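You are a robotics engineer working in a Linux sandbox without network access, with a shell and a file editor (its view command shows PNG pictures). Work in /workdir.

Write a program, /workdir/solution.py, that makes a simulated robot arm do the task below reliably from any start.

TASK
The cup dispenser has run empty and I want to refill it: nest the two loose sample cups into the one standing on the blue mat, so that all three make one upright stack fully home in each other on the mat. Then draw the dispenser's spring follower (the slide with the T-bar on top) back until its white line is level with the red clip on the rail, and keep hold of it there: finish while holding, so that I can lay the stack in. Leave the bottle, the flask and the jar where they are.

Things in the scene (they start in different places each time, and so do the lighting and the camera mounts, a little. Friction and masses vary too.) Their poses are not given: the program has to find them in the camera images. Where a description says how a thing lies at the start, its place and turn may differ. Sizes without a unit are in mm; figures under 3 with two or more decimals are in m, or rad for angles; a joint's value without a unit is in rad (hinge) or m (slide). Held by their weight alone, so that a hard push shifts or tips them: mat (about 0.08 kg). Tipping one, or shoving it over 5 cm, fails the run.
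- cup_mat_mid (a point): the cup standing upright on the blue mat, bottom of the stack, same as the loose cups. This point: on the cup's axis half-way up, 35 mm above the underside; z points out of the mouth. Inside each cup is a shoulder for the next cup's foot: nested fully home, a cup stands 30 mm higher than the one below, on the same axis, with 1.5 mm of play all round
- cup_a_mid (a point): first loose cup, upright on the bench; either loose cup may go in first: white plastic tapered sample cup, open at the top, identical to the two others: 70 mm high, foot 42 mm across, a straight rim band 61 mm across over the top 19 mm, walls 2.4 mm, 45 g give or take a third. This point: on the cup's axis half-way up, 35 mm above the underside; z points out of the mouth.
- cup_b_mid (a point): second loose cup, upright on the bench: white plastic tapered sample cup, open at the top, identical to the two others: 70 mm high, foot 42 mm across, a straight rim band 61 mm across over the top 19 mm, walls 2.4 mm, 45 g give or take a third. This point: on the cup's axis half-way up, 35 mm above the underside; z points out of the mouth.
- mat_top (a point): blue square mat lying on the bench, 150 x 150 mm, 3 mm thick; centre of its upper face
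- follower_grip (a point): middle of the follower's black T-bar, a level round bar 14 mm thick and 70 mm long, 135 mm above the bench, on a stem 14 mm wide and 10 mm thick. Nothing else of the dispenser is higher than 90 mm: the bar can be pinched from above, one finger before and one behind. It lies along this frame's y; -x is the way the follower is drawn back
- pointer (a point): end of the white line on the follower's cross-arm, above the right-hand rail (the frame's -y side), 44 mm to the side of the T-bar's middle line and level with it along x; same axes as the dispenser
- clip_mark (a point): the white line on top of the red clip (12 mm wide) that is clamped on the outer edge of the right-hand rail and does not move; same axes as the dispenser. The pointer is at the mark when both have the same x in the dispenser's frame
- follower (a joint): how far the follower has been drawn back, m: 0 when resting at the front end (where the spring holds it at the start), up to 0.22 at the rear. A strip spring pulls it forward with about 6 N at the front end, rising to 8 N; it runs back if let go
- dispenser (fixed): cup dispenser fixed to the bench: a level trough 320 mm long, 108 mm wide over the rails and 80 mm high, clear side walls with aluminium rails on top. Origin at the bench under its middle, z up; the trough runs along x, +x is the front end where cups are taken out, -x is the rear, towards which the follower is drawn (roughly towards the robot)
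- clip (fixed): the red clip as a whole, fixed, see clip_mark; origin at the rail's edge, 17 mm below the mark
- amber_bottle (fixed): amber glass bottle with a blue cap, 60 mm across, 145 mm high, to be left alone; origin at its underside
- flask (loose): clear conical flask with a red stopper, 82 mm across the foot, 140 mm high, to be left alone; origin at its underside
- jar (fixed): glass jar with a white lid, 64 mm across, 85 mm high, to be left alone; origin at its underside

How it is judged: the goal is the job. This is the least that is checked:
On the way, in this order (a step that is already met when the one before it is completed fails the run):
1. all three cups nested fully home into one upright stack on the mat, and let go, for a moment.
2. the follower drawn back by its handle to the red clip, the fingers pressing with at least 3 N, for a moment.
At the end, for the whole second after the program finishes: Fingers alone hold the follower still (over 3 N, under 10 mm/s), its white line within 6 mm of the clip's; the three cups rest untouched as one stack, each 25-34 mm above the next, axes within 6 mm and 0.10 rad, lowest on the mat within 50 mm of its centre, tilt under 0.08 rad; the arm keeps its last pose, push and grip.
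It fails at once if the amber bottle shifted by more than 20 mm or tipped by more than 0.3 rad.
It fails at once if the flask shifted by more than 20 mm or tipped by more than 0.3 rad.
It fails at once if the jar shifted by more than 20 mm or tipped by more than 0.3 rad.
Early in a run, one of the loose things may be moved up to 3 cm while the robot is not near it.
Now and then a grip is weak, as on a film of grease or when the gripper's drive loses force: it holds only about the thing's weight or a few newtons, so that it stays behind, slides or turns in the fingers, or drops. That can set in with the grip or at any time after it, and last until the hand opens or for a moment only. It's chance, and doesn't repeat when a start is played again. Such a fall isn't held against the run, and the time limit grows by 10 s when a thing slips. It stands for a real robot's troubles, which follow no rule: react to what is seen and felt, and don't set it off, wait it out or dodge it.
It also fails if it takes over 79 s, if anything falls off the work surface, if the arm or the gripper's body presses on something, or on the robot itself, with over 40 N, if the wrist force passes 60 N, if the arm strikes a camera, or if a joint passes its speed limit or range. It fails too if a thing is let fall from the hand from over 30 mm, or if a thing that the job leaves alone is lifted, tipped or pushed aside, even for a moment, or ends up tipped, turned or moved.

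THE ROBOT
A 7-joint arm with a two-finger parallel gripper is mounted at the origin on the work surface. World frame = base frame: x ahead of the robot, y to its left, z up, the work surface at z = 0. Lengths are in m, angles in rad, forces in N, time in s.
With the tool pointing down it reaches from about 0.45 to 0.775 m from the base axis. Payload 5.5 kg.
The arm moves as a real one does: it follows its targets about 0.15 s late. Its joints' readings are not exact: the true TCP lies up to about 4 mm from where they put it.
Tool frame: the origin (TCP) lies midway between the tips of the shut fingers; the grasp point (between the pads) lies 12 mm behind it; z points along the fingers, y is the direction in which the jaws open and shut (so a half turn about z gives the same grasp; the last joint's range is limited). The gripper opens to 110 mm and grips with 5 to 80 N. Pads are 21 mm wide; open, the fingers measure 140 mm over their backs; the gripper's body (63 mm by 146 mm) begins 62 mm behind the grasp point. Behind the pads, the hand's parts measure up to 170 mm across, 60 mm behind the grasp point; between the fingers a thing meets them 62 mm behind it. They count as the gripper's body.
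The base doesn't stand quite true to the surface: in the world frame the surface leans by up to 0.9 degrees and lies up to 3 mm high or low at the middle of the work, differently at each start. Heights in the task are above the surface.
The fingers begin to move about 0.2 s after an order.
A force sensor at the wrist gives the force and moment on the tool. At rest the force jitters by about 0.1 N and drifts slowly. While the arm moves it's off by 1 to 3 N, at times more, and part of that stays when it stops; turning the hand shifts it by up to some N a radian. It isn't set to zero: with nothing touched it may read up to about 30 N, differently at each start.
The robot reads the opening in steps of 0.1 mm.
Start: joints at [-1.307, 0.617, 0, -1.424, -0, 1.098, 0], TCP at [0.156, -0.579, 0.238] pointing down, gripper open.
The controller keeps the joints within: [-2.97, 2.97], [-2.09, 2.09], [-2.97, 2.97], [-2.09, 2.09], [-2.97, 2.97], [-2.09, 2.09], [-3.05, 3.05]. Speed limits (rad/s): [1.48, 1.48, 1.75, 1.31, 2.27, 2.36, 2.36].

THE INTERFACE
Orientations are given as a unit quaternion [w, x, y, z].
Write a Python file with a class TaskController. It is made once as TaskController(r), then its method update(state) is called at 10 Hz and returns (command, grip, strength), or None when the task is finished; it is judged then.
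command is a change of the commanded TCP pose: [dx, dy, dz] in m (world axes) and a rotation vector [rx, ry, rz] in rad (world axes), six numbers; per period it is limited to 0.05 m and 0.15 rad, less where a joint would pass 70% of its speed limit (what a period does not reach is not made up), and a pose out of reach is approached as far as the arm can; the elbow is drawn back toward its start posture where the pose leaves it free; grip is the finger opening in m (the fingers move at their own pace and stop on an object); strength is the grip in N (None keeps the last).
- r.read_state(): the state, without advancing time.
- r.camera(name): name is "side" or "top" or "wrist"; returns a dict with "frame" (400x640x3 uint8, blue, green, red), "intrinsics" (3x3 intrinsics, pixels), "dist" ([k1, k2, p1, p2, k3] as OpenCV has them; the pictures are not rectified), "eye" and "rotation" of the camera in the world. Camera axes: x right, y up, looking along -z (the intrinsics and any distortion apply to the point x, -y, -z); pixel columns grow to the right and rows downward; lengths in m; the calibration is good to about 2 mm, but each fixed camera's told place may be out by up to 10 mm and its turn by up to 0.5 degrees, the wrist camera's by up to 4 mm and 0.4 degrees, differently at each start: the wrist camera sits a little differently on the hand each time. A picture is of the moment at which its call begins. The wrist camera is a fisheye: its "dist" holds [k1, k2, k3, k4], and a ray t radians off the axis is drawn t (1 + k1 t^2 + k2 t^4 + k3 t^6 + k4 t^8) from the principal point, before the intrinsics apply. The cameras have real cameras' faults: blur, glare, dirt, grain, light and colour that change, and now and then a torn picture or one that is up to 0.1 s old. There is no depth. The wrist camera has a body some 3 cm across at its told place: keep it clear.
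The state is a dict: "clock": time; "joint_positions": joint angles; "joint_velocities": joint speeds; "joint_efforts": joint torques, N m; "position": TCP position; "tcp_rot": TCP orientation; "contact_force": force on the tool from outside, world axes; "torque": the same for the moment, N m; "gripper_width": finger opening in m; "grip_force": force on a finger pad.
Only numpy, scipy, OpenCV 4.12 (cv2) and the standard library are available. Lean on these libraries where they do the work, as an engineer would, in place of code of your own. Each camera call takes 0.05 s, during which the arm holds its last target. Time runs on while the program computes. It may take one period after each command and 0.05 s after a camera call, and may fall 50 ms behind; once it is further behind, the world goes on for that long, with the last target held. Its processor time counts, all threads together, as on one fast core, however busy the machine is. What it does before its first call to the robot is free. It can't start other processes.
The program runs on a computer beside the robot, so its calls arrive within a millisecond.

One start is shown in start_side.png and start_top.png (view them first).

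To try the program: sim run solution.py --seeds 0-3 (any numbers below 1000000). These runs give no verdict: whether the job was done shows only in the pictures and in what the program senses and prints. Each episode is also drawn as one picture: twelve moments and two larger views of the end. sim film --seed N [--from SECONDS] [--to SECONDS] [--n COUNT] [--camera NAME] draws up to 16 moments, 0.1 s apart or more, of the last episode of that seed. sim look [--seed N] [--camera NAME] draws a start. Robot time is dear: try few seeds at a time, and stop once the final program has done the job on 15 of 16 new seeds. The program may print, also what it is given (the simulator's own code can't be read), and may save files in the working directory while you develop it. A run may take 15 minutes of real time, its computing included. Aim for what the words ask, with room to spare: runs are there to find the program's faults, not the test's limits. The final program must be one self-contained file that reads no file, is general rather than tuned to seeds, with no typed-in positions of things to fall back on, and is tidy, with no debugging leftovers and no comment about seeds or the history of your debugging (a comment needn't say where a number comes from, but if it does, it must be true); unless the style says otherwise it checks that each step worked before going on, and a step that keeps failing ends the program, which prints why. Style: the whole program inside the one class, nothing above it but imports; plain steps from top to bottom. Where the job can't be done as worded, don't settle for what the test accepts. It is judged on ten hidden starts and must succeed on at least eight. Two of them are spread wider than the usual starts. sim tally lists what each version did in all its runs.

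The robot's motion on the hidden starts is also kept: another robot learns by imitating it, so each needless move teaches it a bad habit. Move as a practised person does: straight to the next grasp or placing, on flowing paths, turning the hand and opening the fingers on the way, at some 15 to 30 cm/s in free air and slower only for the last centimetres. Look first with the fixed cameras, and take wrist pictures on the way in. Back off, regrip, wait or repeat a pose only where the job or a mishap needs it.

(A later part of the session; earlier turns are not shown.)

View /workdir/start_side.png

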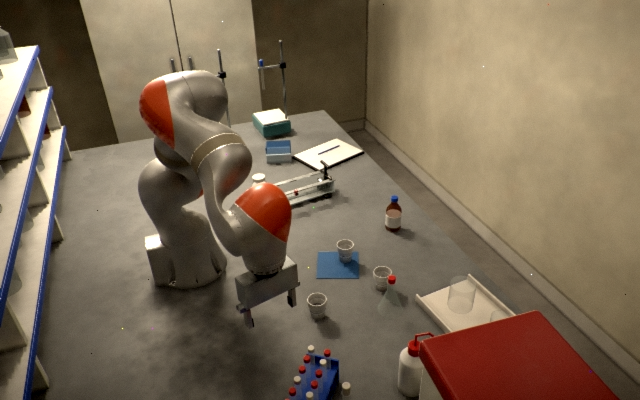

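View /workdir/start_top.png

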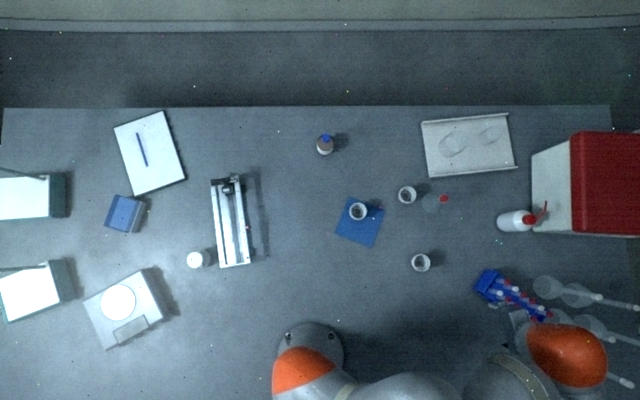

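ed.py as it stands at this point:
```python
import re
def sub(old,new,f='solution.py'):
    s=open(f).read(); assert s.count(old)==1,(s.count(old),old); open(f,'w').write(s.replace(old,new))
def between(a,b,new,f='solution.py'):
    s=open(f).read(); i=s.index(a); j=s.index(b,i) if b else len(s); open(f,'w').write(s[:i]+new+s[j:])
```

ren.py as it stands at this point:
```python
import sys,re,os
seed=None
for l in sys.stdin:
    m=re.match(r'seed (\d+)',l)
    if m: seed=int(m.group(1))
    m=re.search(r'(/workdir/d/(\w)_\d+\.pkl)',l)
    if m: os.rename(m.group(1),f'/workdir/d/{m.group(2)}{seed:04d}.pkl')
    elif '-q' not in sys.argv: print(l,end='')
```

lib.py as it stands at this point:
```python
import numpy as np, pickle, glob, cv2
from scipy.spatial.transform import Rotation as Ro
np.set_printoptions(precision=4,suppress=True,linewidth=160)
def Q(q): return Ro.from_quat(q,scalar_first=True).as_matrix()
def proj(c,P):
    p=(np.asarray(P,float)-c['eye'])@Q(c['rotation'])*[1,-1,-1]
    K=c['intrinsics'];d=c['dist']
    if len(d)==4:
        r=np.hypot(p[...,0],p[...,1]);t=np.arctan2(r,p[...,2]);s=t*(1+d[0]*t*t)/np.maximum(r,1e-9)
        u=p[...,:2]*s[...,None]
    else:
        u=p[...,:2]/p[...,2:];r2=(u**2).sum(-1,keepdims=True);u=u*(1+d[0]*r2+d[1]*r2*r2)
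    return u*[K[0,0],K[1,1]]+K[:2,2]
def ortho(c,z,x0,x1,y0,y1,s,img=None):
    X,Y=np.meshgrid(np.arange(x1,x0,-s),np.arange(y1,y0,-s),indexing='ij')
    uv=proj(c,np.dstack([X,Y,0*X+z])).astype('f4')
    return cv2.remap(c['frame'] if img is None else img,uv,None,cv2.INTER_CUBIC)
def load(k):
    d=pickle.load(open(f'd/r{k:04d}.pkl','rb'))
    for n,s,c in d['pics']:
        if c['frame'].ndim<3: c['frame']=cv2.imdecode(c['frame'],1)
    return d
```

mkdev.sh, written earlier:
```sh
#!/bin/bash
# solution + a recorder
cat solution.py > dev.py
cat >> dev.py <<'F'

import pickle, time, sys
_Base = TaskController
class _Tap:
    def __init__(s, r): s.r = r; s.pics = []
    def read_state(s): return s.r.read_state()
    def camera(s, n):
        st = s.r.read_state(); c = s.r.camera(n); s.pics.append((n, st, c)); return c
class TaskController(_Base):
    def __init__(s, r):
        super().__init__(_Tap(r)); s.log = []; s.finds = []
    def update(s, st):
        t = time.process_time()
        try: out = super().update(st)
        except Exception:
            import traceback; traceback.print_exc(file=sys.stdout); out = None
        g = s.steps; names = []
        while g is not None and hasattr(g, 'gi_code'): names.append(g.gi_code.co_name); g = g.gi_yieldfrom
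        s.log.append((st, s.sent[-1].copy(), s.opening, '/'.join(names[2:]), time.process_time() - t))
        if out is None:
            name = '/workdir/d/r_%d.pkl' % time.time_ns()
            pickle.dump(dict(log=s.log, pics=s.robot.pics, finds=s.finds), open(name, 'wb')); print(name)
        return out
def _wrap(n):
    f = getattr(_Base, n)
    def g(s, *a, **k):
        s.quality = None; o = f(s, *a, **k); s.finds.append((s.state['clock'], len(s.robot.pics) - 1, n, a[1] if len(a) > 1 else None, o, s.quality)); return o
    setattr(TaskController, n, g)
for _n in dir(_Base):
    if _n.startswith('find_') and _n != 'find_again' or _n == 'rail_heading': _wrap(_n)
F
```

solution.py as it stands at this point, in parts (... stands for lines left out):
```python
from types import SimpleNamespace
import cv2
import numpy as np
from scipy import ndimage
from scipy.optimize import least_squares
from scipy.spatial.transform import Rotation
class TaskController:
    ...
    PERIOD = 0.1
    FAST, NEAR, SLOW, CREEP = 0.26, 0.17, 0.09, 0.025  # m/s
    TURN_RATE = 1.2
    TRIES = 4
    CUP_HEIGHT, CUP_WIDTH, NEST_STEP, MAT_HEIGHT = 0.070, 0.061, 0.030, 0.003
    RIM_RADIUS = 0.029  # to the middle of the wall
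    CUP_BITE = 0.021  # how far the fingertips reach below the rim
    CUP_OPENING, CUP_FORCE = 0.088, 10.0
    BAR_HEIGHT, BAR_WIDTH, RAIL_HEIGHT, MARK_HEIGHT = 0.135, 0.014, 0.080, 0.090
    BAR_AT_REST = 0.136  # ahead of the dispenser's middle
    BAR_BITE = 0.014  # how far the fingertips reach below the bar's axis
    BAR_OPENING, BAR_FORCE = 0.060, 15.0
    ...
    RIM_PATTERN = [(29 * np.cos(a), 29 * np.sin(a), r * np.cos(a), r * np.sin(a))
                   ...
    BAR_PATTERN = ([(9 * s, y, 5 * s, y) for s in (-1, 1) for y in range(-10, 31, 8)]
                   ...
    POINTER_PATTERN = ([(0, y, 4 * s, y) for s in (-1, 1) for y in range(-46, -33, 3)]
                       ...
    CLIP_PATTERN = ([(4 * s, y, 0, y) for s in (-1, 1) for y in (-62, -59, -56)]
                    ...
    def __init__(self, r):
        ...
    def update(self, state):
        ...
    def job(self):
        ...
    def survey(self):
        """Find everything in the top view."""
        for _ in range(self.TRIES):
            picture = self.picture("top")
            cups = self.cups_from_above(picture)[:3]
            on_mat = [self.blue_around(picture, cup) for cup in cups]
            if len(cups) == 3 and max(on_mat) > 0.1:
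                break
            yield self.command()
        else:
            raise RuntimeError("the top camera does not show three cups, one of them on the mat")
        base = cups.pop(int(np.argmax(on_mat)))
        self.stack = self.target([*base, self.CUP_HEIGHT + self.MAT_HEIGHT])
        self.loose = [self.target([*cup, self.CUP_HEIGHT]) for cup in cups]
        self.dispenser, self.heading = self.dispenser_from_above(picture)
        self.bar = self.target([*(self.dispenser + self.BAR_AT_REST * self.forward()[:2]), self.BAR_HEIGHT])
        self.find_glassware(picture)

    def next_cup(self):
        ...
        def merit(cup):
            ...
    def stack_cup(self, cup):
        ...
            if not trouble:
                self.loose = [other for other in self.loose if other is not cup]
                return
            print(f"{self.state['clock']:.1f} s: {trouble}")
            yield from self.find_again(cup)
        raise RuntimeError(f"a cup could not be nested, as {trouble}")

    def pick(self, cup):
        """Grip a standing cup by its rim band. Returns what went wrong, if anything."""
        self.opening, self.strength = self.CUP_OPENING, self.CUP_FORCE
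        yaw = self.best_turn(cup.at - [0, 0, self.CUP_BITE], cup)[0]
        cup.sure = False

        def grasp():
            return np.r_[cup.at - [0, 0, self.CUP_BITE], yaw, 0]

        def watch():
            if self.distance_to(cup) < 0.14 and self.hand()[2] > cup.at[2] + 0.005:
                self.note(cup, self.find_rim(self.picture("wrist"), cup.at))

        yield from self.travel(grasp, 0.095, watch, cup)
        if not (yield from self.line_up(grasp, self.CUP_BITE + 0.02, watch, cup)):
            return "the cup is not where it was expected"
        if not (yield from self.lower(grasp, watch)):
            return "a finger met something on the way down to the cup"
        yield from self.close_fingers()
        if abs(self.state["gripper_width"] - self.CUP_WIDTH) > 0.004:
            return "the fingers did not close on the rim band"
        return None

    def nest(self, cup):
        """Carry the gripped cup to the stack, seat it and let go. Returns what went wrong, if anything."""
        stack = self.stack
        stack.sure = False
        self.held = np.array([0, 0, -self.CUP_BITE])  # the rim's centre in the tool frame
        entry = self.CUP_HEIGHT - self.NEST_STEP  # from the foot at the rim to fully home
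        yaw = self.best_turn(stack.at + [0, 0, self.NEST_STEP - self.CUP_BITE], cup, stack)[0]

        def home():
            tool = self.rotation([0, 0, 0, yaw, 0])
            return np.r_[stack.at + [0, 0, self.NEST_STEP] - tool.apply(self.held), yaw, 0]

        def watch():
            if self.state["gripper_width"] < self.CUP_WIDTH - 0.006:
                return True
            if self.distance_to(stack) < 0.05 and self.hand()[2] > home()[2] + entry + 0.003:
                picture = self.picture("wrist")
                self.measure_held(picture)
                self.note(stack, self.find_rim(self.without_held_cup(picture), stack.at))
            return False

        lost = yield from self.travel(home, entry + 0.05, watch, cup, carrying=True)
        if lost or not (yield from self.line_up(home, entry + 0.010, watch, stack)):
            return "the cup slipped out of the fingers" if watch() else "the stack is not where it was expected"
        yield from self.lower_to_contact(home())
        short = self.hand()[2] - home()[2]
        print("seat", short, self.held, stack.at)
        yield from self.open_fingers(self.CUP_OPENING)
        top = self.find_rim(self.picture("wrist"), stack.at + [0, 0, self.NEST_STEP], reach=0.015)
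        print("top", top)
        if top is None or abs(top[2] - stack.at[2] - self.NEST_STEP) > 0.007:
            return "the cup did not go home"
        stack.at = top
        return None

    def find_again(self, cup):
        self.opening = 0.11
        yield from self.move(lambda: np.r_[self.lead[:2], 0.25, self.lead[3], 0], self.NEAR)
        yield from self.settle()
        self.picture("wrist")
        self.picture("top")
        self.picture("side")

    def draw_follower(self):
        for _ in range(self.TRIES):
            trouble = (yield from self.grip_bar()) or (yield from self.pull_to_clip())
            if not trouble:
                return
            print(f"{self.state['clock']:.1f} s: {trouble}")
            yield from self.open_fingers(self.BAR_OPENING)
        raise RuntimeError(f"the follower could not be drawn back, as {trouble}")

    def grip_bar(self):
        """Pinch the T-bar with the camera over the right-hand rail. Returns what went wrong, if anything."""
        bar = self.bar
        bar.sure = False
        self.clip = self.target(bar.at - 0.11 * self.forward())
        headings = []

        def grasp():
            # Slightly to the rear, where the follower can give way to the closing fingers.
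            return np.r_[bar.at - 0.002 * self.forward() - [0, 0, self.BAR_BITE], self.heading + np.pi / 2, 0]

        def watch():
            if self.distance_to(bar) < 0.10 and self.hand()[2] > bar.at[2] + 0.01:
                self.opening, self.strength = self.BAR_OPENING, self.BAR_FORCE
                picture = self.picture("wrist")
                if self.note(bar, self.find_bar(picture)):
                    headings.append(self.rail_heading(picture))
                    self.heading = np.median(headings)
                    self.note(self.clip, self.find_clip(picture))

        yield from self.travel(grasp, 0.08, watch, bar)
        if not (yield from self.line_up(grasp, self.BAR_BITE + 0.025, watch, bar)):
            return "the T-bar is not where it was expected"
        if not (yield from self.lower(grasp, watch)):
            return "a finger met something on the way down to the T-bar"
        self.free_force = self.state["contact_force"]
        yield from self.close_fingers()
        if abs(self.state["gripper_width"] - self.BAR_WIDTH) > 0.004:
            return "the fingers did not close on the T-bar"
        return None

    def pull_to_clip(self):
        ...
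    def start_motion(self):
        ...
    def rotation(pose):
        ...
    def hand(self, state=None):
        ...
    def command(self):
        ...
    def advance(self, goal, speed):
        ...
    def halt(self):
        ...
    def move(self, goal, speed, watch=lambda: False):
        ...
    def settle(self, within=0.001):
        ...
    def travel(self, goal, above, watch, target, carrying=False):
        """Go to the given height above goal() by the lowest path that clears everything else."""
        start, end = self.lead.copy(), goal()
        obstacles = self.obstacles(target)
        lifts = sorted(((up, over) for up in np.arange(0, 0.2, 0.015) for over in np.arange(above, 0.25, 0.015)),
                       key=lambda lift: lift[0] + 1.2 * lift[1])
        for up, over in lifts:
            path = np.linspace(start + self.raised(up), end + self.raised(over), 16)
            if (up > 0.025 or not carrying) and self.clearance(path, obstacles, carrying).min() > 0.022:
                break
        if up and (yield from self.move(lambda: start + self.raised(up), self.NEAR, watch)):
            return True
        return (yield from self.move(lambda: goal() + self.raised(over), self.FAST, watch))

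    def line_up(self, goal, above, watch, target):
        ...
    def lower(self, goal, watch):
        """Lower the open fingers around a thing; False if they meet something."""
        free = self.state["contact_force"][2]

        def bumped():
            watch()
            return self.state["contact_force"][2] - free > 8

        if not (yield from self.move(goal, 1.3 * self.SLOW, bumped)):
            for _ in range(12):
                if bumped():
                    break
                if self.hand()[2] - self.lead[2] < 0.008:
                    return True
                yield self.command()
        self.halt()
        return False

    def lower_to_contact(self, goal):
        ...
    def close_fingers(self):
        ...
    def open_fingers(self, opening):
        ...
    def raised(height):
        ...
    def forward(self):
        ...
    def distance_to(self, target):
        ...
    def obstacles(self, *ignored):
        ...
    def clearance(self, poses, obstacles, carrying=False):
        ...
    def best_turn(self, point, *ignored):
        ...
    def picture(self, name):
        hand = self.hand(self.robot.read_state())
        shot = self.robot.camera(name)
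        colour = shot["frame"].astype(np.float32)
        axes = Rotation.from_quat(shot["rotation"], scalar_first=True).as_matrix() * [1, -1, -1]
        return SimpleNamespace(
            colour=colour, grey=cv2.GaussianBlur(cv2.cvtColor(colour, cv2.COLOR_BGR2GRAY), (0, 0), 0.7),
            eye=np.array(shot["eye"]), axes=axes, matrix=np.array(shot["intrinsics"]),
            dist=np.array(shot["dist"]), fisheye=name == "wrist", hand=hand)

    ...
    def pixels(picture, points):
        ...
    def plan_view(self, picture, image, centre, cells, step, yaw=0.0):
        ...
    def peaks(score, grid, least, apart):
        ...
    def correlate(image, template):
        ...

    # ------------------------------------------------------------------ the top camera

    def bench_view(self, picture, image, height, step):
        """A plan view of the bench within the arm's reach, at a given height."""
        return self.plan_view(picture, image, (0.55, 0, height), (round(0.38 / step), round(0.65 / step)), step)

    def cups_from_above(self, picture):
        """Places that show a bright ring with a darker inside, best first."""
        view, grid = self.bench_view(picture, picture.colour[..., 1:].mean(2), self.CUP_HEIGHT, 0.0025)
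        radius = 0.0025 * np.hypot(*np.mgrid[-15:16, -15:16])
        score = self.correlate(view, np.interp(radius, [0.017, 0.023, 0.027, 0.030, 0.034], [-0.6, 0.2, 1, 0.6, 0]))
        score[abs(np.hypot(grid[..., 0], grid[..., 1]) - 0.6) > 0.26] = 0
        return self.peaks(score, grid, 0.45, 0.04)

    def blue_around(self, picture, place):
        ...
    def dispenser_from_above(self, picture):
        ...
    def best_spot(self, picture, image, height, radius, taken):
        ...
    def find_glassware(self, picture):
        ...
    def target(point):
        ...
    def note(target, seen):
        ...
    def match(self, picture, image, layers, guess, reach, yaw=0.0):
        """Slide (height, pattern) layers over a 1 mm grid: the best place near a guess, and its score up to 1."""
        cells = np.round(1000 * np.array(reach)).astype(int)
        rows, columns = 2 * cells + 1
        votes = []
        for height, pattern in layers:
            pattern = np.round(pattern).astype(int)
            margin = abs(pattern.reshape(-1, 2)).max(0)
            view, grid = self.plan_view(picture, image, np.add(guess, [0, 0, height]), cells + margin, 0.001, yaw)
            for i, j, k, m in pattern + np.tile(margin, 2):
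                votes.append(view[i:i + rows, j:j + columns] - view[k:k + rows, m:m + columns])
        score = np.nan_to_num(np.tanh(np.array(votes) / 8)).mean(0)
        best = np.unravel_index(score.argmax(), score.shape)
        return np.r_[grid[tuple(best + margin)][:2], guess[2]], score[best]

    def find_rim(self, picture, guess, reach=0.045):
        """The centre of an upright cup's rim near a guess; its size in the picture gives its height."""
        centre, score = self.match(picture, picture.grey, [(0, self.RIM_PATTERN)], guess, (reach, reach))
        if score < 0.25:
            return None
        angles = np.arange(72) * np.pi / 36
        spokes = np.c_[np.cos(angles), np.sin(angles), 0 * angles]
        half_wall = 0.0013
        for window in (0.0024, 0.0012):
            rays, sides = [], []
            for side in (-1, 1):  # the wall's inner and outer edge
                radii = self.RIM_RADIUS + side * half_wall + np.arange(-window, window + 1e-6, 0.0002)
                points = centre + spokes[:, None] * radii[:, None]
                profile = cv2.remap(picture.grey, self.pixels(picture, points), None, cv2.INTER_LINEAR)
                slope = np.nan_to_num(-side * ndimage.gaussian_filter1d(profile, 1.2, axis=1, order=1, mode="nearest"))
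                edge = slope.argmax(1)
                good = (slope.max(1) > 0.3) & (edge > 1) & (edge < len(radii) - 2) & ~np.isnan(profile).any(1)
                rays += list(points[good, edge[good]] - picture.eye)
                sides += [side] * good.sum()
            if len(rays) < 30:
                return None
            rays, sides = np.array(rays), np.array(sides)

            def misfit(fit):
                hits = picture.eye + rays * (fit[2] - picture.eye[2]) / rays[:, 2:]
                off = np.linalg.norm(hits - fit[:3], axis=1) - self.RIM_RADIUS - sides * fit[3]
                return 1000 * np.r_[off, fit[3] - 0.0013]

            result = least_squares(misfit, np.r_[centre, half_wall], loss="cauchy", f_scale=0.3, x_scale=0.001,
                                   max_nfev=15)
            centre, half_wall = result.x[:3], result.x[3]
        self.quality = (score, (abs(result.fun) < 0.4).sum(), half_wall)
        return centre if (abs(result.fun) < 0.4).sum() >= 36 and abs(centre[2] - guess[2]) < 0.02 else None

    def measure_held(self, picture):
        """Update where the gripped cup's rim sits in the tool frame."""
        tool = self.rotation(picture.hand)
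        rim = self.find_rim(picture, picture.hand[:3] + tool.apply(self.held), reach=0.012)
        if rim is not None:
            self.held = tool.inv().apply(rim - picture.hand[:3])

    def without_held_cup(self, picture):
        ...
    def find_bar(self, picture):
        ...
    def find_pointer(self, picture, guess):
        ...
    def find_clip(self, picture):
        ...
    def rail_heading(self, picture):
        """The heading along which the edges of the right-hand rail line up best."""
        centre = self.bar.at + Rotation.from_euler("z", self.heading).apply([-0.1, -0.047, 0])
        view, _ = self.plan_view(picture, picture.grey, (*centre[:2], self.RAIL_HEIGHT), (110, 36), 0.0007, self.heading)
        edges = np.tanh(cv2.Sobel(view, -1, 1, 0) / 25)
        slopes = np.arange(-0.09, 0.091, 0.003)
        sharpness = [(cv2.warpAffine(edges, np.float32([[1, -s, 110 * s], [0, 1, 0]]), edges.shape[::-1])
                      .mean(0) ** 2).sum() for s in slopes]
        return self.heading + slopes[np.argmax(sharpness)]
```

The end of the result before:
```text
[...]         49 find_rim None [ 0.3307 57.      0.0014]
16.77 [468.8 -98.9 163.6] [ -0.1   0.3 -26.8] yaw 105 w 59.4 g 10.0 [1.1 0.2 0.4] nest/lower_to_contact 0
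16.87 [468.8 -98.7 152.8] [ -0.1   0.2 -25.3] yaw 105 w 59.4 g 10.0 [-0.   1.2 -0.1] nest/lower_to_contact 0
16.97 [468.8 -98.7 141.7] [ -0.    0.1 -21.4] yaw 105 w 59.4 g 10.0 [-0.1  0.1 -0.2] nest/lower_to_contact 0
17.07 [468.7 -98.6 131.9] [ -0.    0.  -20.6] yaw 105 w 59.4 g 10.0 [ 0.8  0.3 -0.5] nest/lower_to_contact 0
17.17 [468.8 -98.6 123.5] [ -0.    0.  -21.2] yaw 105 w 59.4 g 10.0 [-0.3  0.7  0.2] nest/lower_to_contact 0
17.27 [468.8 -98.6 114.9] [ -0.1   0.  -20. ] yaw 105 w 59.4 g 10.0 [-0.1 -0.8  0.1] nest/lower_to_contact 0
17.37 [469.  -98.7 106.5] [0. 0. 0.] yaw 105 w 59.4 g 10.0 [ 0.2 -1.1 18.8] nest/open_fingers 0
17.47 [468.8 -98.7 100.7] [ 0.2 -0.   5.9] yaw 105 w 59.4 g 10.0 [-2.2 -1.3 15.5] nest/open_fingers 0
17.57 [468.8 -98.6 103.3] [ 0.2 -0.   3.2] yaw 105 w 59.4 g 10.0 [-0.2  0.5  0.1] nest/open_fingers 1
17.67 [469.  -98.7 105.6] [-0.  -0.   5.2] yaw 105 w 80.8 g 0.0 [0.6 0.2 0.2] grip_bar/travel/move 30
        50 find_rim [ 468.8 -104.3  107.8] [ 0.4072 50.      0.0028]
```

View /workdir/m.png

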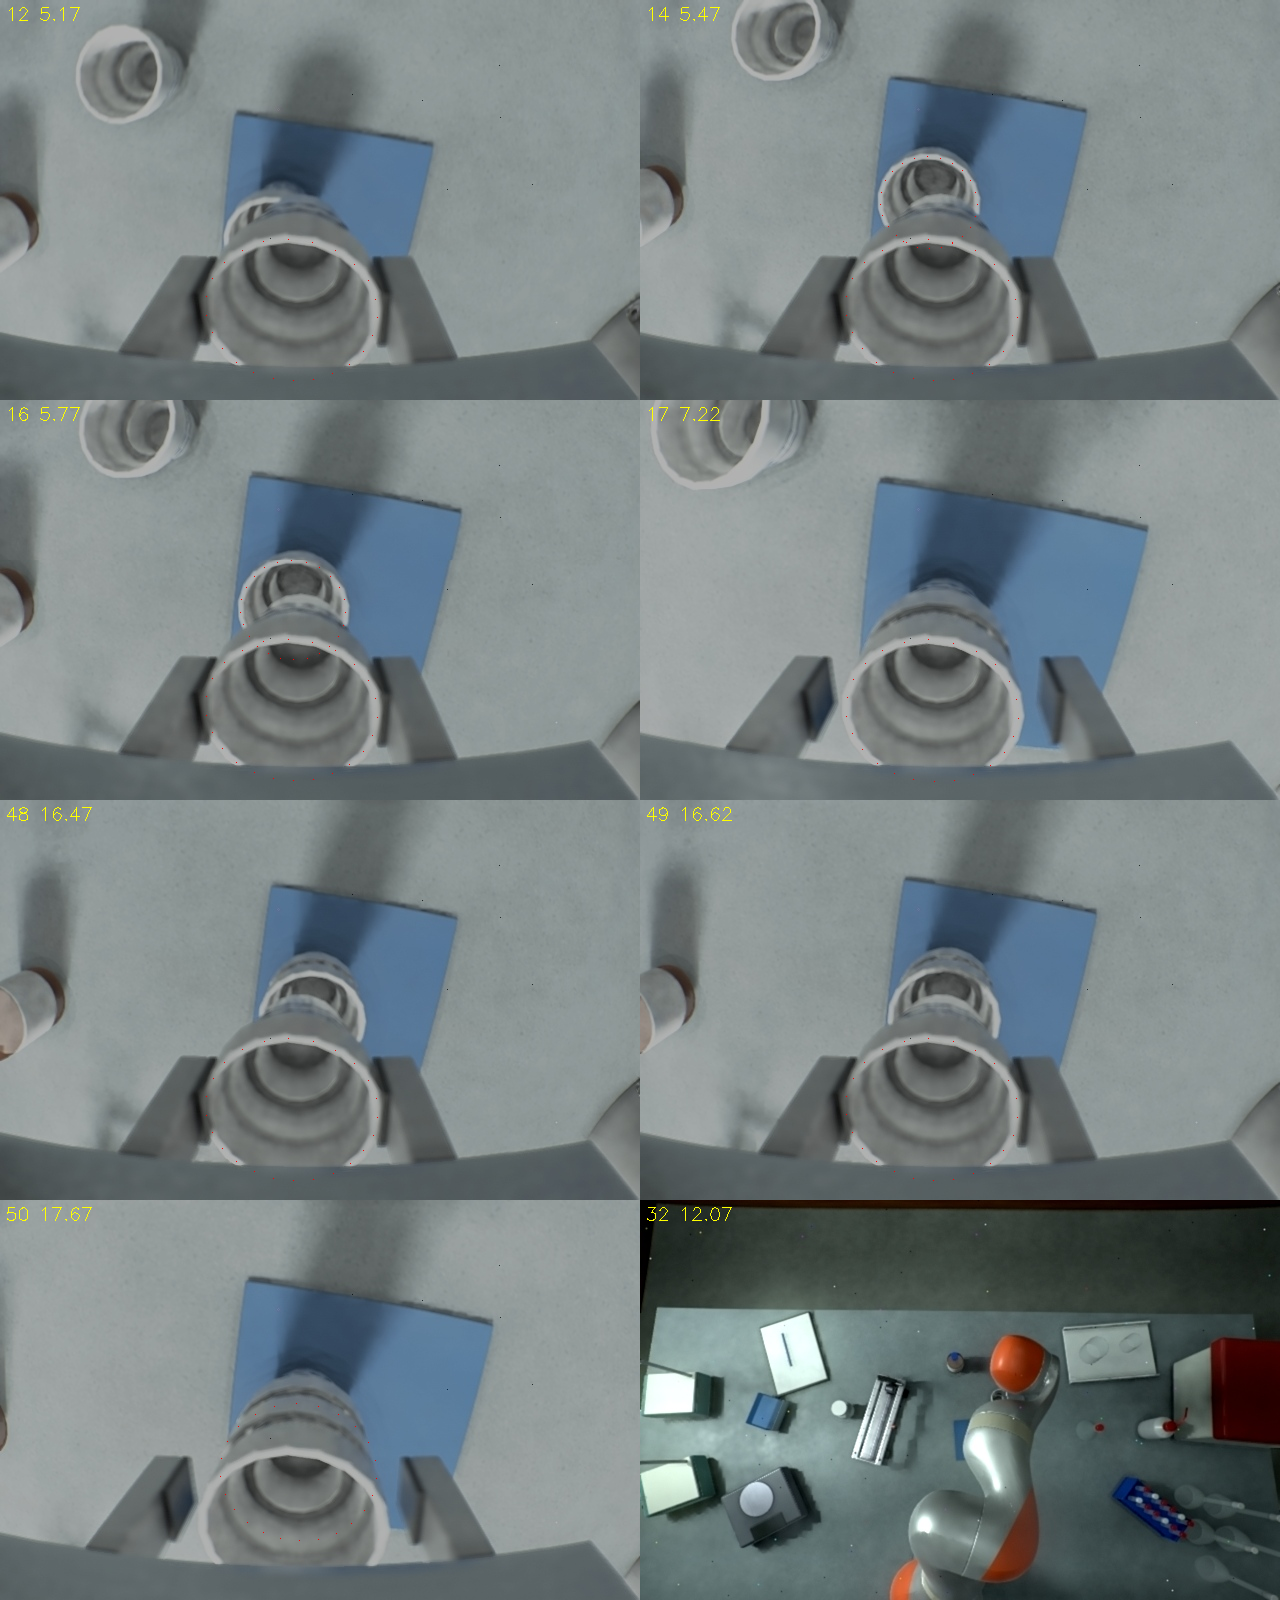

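```bash
cd /workdir; python3 - <<'E'
from ed import *
between("    def pick(self","    def find_again",'''    def pick(self, cup):
        """Grip a standing cup by its rim band. Returns what went wrong, if anything."""
        self.opening, self.strength = self.CUP_OPENING, self.CUP_FORCE
        yaw = self.best_turn(cup.at - [0, 0, self.CUP_BITE], cup)[0]
        expected = cup.at.copy()
        cup.sightings, cup.sure = [], False

        def grasp():
            return np.r_[cup.at - [0, 0, self.CUP_BITE], yaw, 0]

        def watch():
            if self.distance_to(cup) < 0.14 and self.hand()[2] > cup.at[2] + (0.045 if cup.sure else 0):
                self.note(cup, self.find_rim(self.picture("wrist"), cup.at, 0.045, 0.02))

        yield from self.travel(grasp, 0.095, watch, cup)
        if not (yield from self.line_up(grasp, self.CUP_BITE + 0.02, watch, cup)):
            return "the cup is not where it was expected"
        if not (yield from self.lower(grasp, watch)):
            return "a finger met something on the way down to the cup"
        if not self.stack.sure:
            # The top camera's error, as found on this cup, is much the same at the mat.
            self.look_for_shifts(cup)
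            self.stack.at += np.clip(cup.at - expected, -0.01, 0.01)
        yield from self.close_fingers()
        if abs(self.state["gripper_width"] - self.CUP_WIDTH) > 0.004:
            return "the fingers did not close on the rim band"
        return None

    def look_for_shifts(self, gripped):
        """Follow the cups and the flask, in case one was moved since the survey."""
        picture = self.picture("top")
        places = self.cups_from_above(picture, 0.58)
        for cup in [self.stack] + self.loose:
            near = [place for place in places if np.linalg.norm(place - cup.at[:2]) < 0.04]
            if near and cup is not gripped:
                cup.at[:2] = near[0]

    def nest(self, cup):
        """Carry the gripped cup to the stack, seat it and let go. Returns what went wrong, if anything."""
        stack = self.stack
        reach = 0.012 if stack.sure else 0.045
        self.held = np.array([0, 0, -self.CUP_BITE])  # the rim's centre in the tool frame
        entry = self.CUP_HEIGHT - self.NEST_STEP  # from the foot at the rim to fully home
        yaw = self.best_turn(stack.at + [0, 0, self.NEST_STEP - self.CUP_BITE], cup, stack)[0]

        def home():
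            tool = self.rotation([0, 0, 0, yaw, 0])
            return np.r_[stack.at + [0, 0, self.NEST_STEP] - tool.apply(self.held), yaw, 0]

        def dropped():
            return self.state["gripper_width"] < self.CUP_WIDTH - 0.006

        def watch():
            if not dropped() and self.distance_to(stack) < 0.04 and self.hand()[2] > home()[2] + entry + 0.003:
                picture = self.picture("wrist")
                self.measure_held(picture)
                self.note(stack, self.find_rim(self.without_held_cup(picture), stack.at, reach, 0.012))
            return dropped()

        if not (yield from self.travel(home, entry + 0.05, watch, cup, carrying=True)):
            yield from self.line_up(home, entry + 0.010, watch, stack)
        if dropped():
            return "the cup slipped out of the fingers"
        if not stack.sure:
            raise RuntimeError("the cup on the mat is not where it was expected")
        yield from self.lower_to_contact(home())
        short = self.hand()[2] - home()[2]
        print("seat", np.round(1000*np.r_[short, self.held, stack.at],1))
        yield from self.open_fingers(self.CUP_OPENING)
        top = self.find_rim(self.picture("wrist"), stack.at + [0, 0, self.NEST_STEP], 0.008, 0.006)
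        print("top", top)
        if top is None:
            return "the cup did not go home"
        stack.at, stack.sightings = top, [top]
        return None

''')
sub("def cups_from_above(self, picture):","def cups_from_above(self, picture, least):")
sub("self.peaks(score, grid, 0.45, 0.04)","self.peaks(score, grid, least, 0.04)")
sub("self.cups_from_above(picture)[:3]","self.cups_from_above(picture, 0.45)[:3]")
sub("(up > 0.025 or not carrying)","(up > 0.04 or not carrying)")
sub("self.move(goal, 1.3 * self.SLOW, bumped)","self.move(goal, self.NEAR, bumped)")
sub("self.hand()[2] > bar.at[2] + 0.01:","self.hand()[2] > bar.at[2] + (0.035 if bar.sure else 0.005):")
sub("        bar.sure = False\n","        bar.sightings, bar.sure = [], False\n")
sub('''        score = np.nan_to_num(np.tanh(np.array(votes) / 8)).mean(0)
        best = np.unravel_index(score.argmax(), score.shape)
        return np.r_[grid[tuple(best + margin)][:2], guess[2]], score[best]
''','''        votes = np.tanh(np.array(votes) / 8)
        row, column = np.unravel_index(np.nansum(votes, 0).argmax(), (rows, columns))
        votes = votes[:, row, column]
        score = np.nansum(votes) / max(np.isfinite(votes).sum(), 0.4 * len(votes))
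        return np.r_[grid[row + margin[0], column + margin[1], :2], guess[2]], score
''')
sub("def find_rim(self, picture, guess, reach=0.045):","def find_rim(self, picture, guess, reach, height_slack):")
sub("if score < 0.25:","if score < 0.4:")
sub("rays, sides = [], []","rays, sides, in_view = [], [], 0")
sub('''(edge < len(radii) - 2) & ~np.isnan(profile).any(1)
''','''(edge < len(radii) - 2) & visible
                in_view += visible.sum()
''')
sub("                edge = slope.argmax(1)\n","                edge, visible = slope.argmax(1), np.isfinite(profile).all(1)\n")
between("        self.quality = (score, (abs","    def measure_held",'''        on_ring = (abs(result.fun) < 0.4).sum()
        self.quality = (score, on_ring, in_view, half_wall, centre[2] - guess[2])
        return centre if on_ring > max(0.5 * in_view, 32) and abs(centre[2] - guess[2]) < height_slack else None

''')
sub("tool.apply(self.held), reach=0.012)","tool.apply(self.held), 0.012, 0.02)")
sub('''        axes = Rotation.from_quat(shot''','''        grey = cv2.GaussianBlur(cv2.cvtColor(colour, cv2.COLOR_BGR2GRAY), (0, 0), 0.7)
        if name == "wrist":
            grey[self.BODY_ROW:] = np.nan
        axes = Rotation.from_quat(shot''')
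sub('''            colour=colour, grey=cv2.GaussianBlur(cv2.cvtColor(colour, cv2.COLOR_BGR2GRAY), (0, 0), 0.7),
            eye=''','''            colour=colour, grey=grey, eye=''')
sub("    TRIES = 4\n","    TRIES = 4\n    BODY_ROW = 360  # the gripper's body fills the wrist picture from here down\n")
sub("edges = np.tanh(cv2.Sobel(view, -1, 1, 0) / 25)","edges = np.nan_to_num(np.tanh(cv2.Sobel(view, -1, 1, 0) / 25))")
E
./mkdev.sh; sim run dev.py --seeds 5-10 | python3 ren.py
cp dev.py drop.py; cat >> drop.py <<'E'
_T=TaskController
class TaskController(_T):
    n=0
    def update(s,st):
        if not s.n: s.when=int(abs(st['contact_force'][0])*1000)%8+6
        o=super().update(st)
        if s.log[-1][3].startswith('nest') or s.n: s.n+=1
        if o and s.when<s.n<=s.when+2: return o[0],.07,o[2]
        return o
    def find_again(s,cup):
        yield from super().find_again(cup)
        yield from s.move(lambda:np.r_[s.lead[0],s.lead[1]+.08,.3,s.lead[3],0],.2); yield from s.settle(); s.picture('wrist')
        raise RuntimeError('probe')
E
sim run drop.py --seeds 12-17 | sed 's/d\/r_/d\/r_/' | python3 ren.py
python3 -c "
from lib import *
rows=[]
for k in range(12,18):
    p=load(k)['pics'];rows.append(np.hstack([cv2.resize(p[i][2]['frame'],None,fx=.8,fy=.8,interpolation=cv2.INTER_AREA) for i in (-4,-1,-2)]))
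cv2.imwrite('m.png',np.vstack(rows))"
```

View /workdir/m.png

```text
seed 5: ran (10.61 s, 1.61 s of it while the program computed)
  peaks (forces smoothed over 0.04 s; joint_speed as a share of its limit): {'wrist_N': 2.88, 'joint_speed': 0.32}
  printed:
    Stopped: the cup on the mat is not where it was expected.
seed 6: ran (23.1 s, 2.4 s of it while the program computed)
  peaks (forces smoothed over 0.04 s; joint_speed as a share of its limit): {'wrist_N': 25.3, 'joint_speed': 0.4}
  printed:
    seat [ -1.8  -0.7  -1.8 -21.4 568.5 -77.7  79.6]
    top [ 0.5688851  -0.07777439  0.10945838]
    seat [-1.800e+00 -2.000e-01 -1.900e+00 -2.020e+01  5.691e+02 -7.780e+01
      1.108e+02]
    top [ 0.56943906 -0.07762014  0.1400296 ]
    gap 0.001029321205310679 -0.14100000000000004
    Done: the cups are stacked and the follower is held at the clip.
seed 7: ran (26.72 s, 1.57 s of it while the program computed)
  peaks (forces smoothed over 0.04 s; joint_speed as a share of its limit): {'wrist_N': 26.76, 'joint_speed': 0.58}
  printed:
    seat [ 2.000e-01 -7.000e-01  8.000e-01 -2.140e+01  5.429e+02 -1.800e+01
      7.670e+01]
    top [ 0.5429891  -0.01865366  0.10798027]
    12.9 s: the cup slipped out of the fingers
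    seat [-2.300e+00 -3.000e-01  9.000e-01 -2.020e+01  5.428e+02 -1.790e+01
      1.085e+02]
    top [ 0.54284129 -0.01810611  0.13703276]
    gap 0.001499476726717481 -0.16400000000000003
    Done: the cups are stacked and the follower is held at the clip.
seed 8: ran (33.13 s, 1.68 s of it while the program computed)
  peaks (forces smoothed over 0.04 s; joint_speed as a share of its limit): {'wrist_N': 20.42, 'joint_speed': 0.69}
  printed:
    seat [   3.1    1.2    2.2  -17.8  406.7 -240.4   69. ]
    top [ 0.40933537 -0.24183666  0.10450447]
    seat [  -2.4    0.6    2.4  -18.9  409.7 -242.6  105.4]
    top None
    15.5 s: the cup did not go home
    20.6 s: the cup is not where it was expected
    25.3 s: the cup is not where it was expected
    30.1 s: the cup is not where it was expected
    Stopped: a cup could not be nested, as the cup is not where it was expected.
seed 9: ran (24.45 s, 0.05 s of it while the program computed)
  peaks (forces smoothed over 0.04 s; joint_speed as a share of its limit): {'wrist_N': 17.45, 'joint_speed': 0.49}
  printed:
    seat [  -2.     0.8   -0.9  -20.7  469.4 -241.8   76.8]
    top None
    7.0 s: the cup did not go home
    12.2 s: the cup is not where it was expected
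    16.9 s: the cup is not where it was expected
    21.5 s: the cup is not where it was expected
    Stopped: a cup could not be nested, as the cup is not where it was expected.
seed 10: ran (20.4 s)
  peaks (forces smoothed over 0.04 s; joint_speed as a share of its limit): {'wrist_N': 20.7, 'joint_speed': 0.52}
  printed:
    seat [-2.300e+00 -4.000e-01  2.400e+00 -2.100e+01  5.683e+02 -8.040e+01
      7.560e+01]
    top [ 0.56835082 -0.08052577  0.10364544]
    seat [ 3.700e+00 -4.000e-01  2.300e+00 -1.970e+01  5.687e+02 -8.050e+01
      1.041e+02]
    top [ 0.56870082 -0.08041776  0.13456442]
    gap 0.00015202502528915396 -0.157
    Done: the cups are stacked and the follower is held at the clip.
seed 5 drawn, picture: /workdir/pics/film_58_5.png
seed 6 drawn, picture: /workdir/pics/film_58_6.png
seed 7 drawn, picture: /workdir/pics/film_58_7.png
seed 8 drawn, picture: /workdir/pics/film_58_8.png
seed 9 drawn, picture: /workdir/pics/film_58_9.png
seed 10 drawn, picture: /workdir/pics/film_58_10.png
6 run
seed 12: stopped at 79.00 s: out of time (79.0 s, 0.33 s of it while the program computed)
  peaks (forces smoothed over 0.04 s; joint_speed as a share of its limit): {'wrist_N': 2.66, 'joint_speed': 0.7}
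  printed:
    6.3 s: the cup slipped out of the fingers
seed 13: stopped at 79.00 s: out of time (79.0 s, 0.07 s of it while the program computed)
  peaks (forces smoothed over 0.04 s; joint_speed as a share of its limit): {'wrist_N': 2.99, 'joint_speed': 0.7}
  printed:
    5.3 s: the cup slipped out of the fingers
seed 14: stopped at 79.00 s: out of time (79.0 s, 0.06 s of it while the program computed)
  peaks (forces smoothed over 0.04 s; joint_speed as a share of its limit): {'wrist_N': 3.91, 'joint_speed': 0.7}
  printed:
    4.8 s: the cup slipped out of the fingers
seed 15: stopped at 79.00 s: out of time (79.0 s, 0.06 s of it while the program computed)
  peaks (forces smoothed over 0.04 s; joint_speed as a share of its limit): {'wrist_N': 2.67, 'joint_speed': 0.7}
  printed:
    4.5 s: the cup slipped out of the fingers
seed 16: stopped at 79.00 s: out of time (79.0 s, 0.48 s of it while the program computed)
  peaks (forces smoothed over 0.04 s; joint_speed as a share of its limit): {'wrist_N': 2.65, 'joint_speed': 0.7}
  printed:
    6.2 s: the cup slipped out of the fingers
seed 17: stopped at 79.00 s: out of time (79.0 s, 0.23 s of it while the program computed)
  peaks (forces smoothed over 0.04 s; joint_speed as a share of its limit): {'wrist_N': 3.14, 'joint_speed': 0.7}
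  printed:
    4.6 s: the cup slipped out of the fingers
seed 12 drawn, picture: /workdir/pics/film_64_12.png
seed 13 drawn, picture: /workdir/pics/film_64_13.png
seed 14 drawn, picture: /workdir/pics/film_64_14.png
seed 15 drawn, picture: /workdir/pics/film_64_15.png
seed 16 drawn, picture: /workdir/pics/film_64_16.png
seed 17 drawn, picture: /workdir/pics/film_64_17.png
6 run
Traceback (most recent call last):
  File "<string>", line 5, in <module>
    p=load(k)['pics'];rows.append(np.hstack([cv2.resize(p[i][2]['frame'],None,fx=.8,fy=.8,interpolation=cv2.INTER_AREA) for i in (-4,-1,-2)]))
      ~~~~^^^
  File "/workdir/lib.py", line 19, in load
    d=pickle.load(open(f'd/r{k:04d}.pkl','rb'))
                  ~~~~^^^^^^^^^^^^^^^^^^^^^^^^
FileNotFoundError: [Errno 2] No such file or directory: 'd/r0012.pkl'
```

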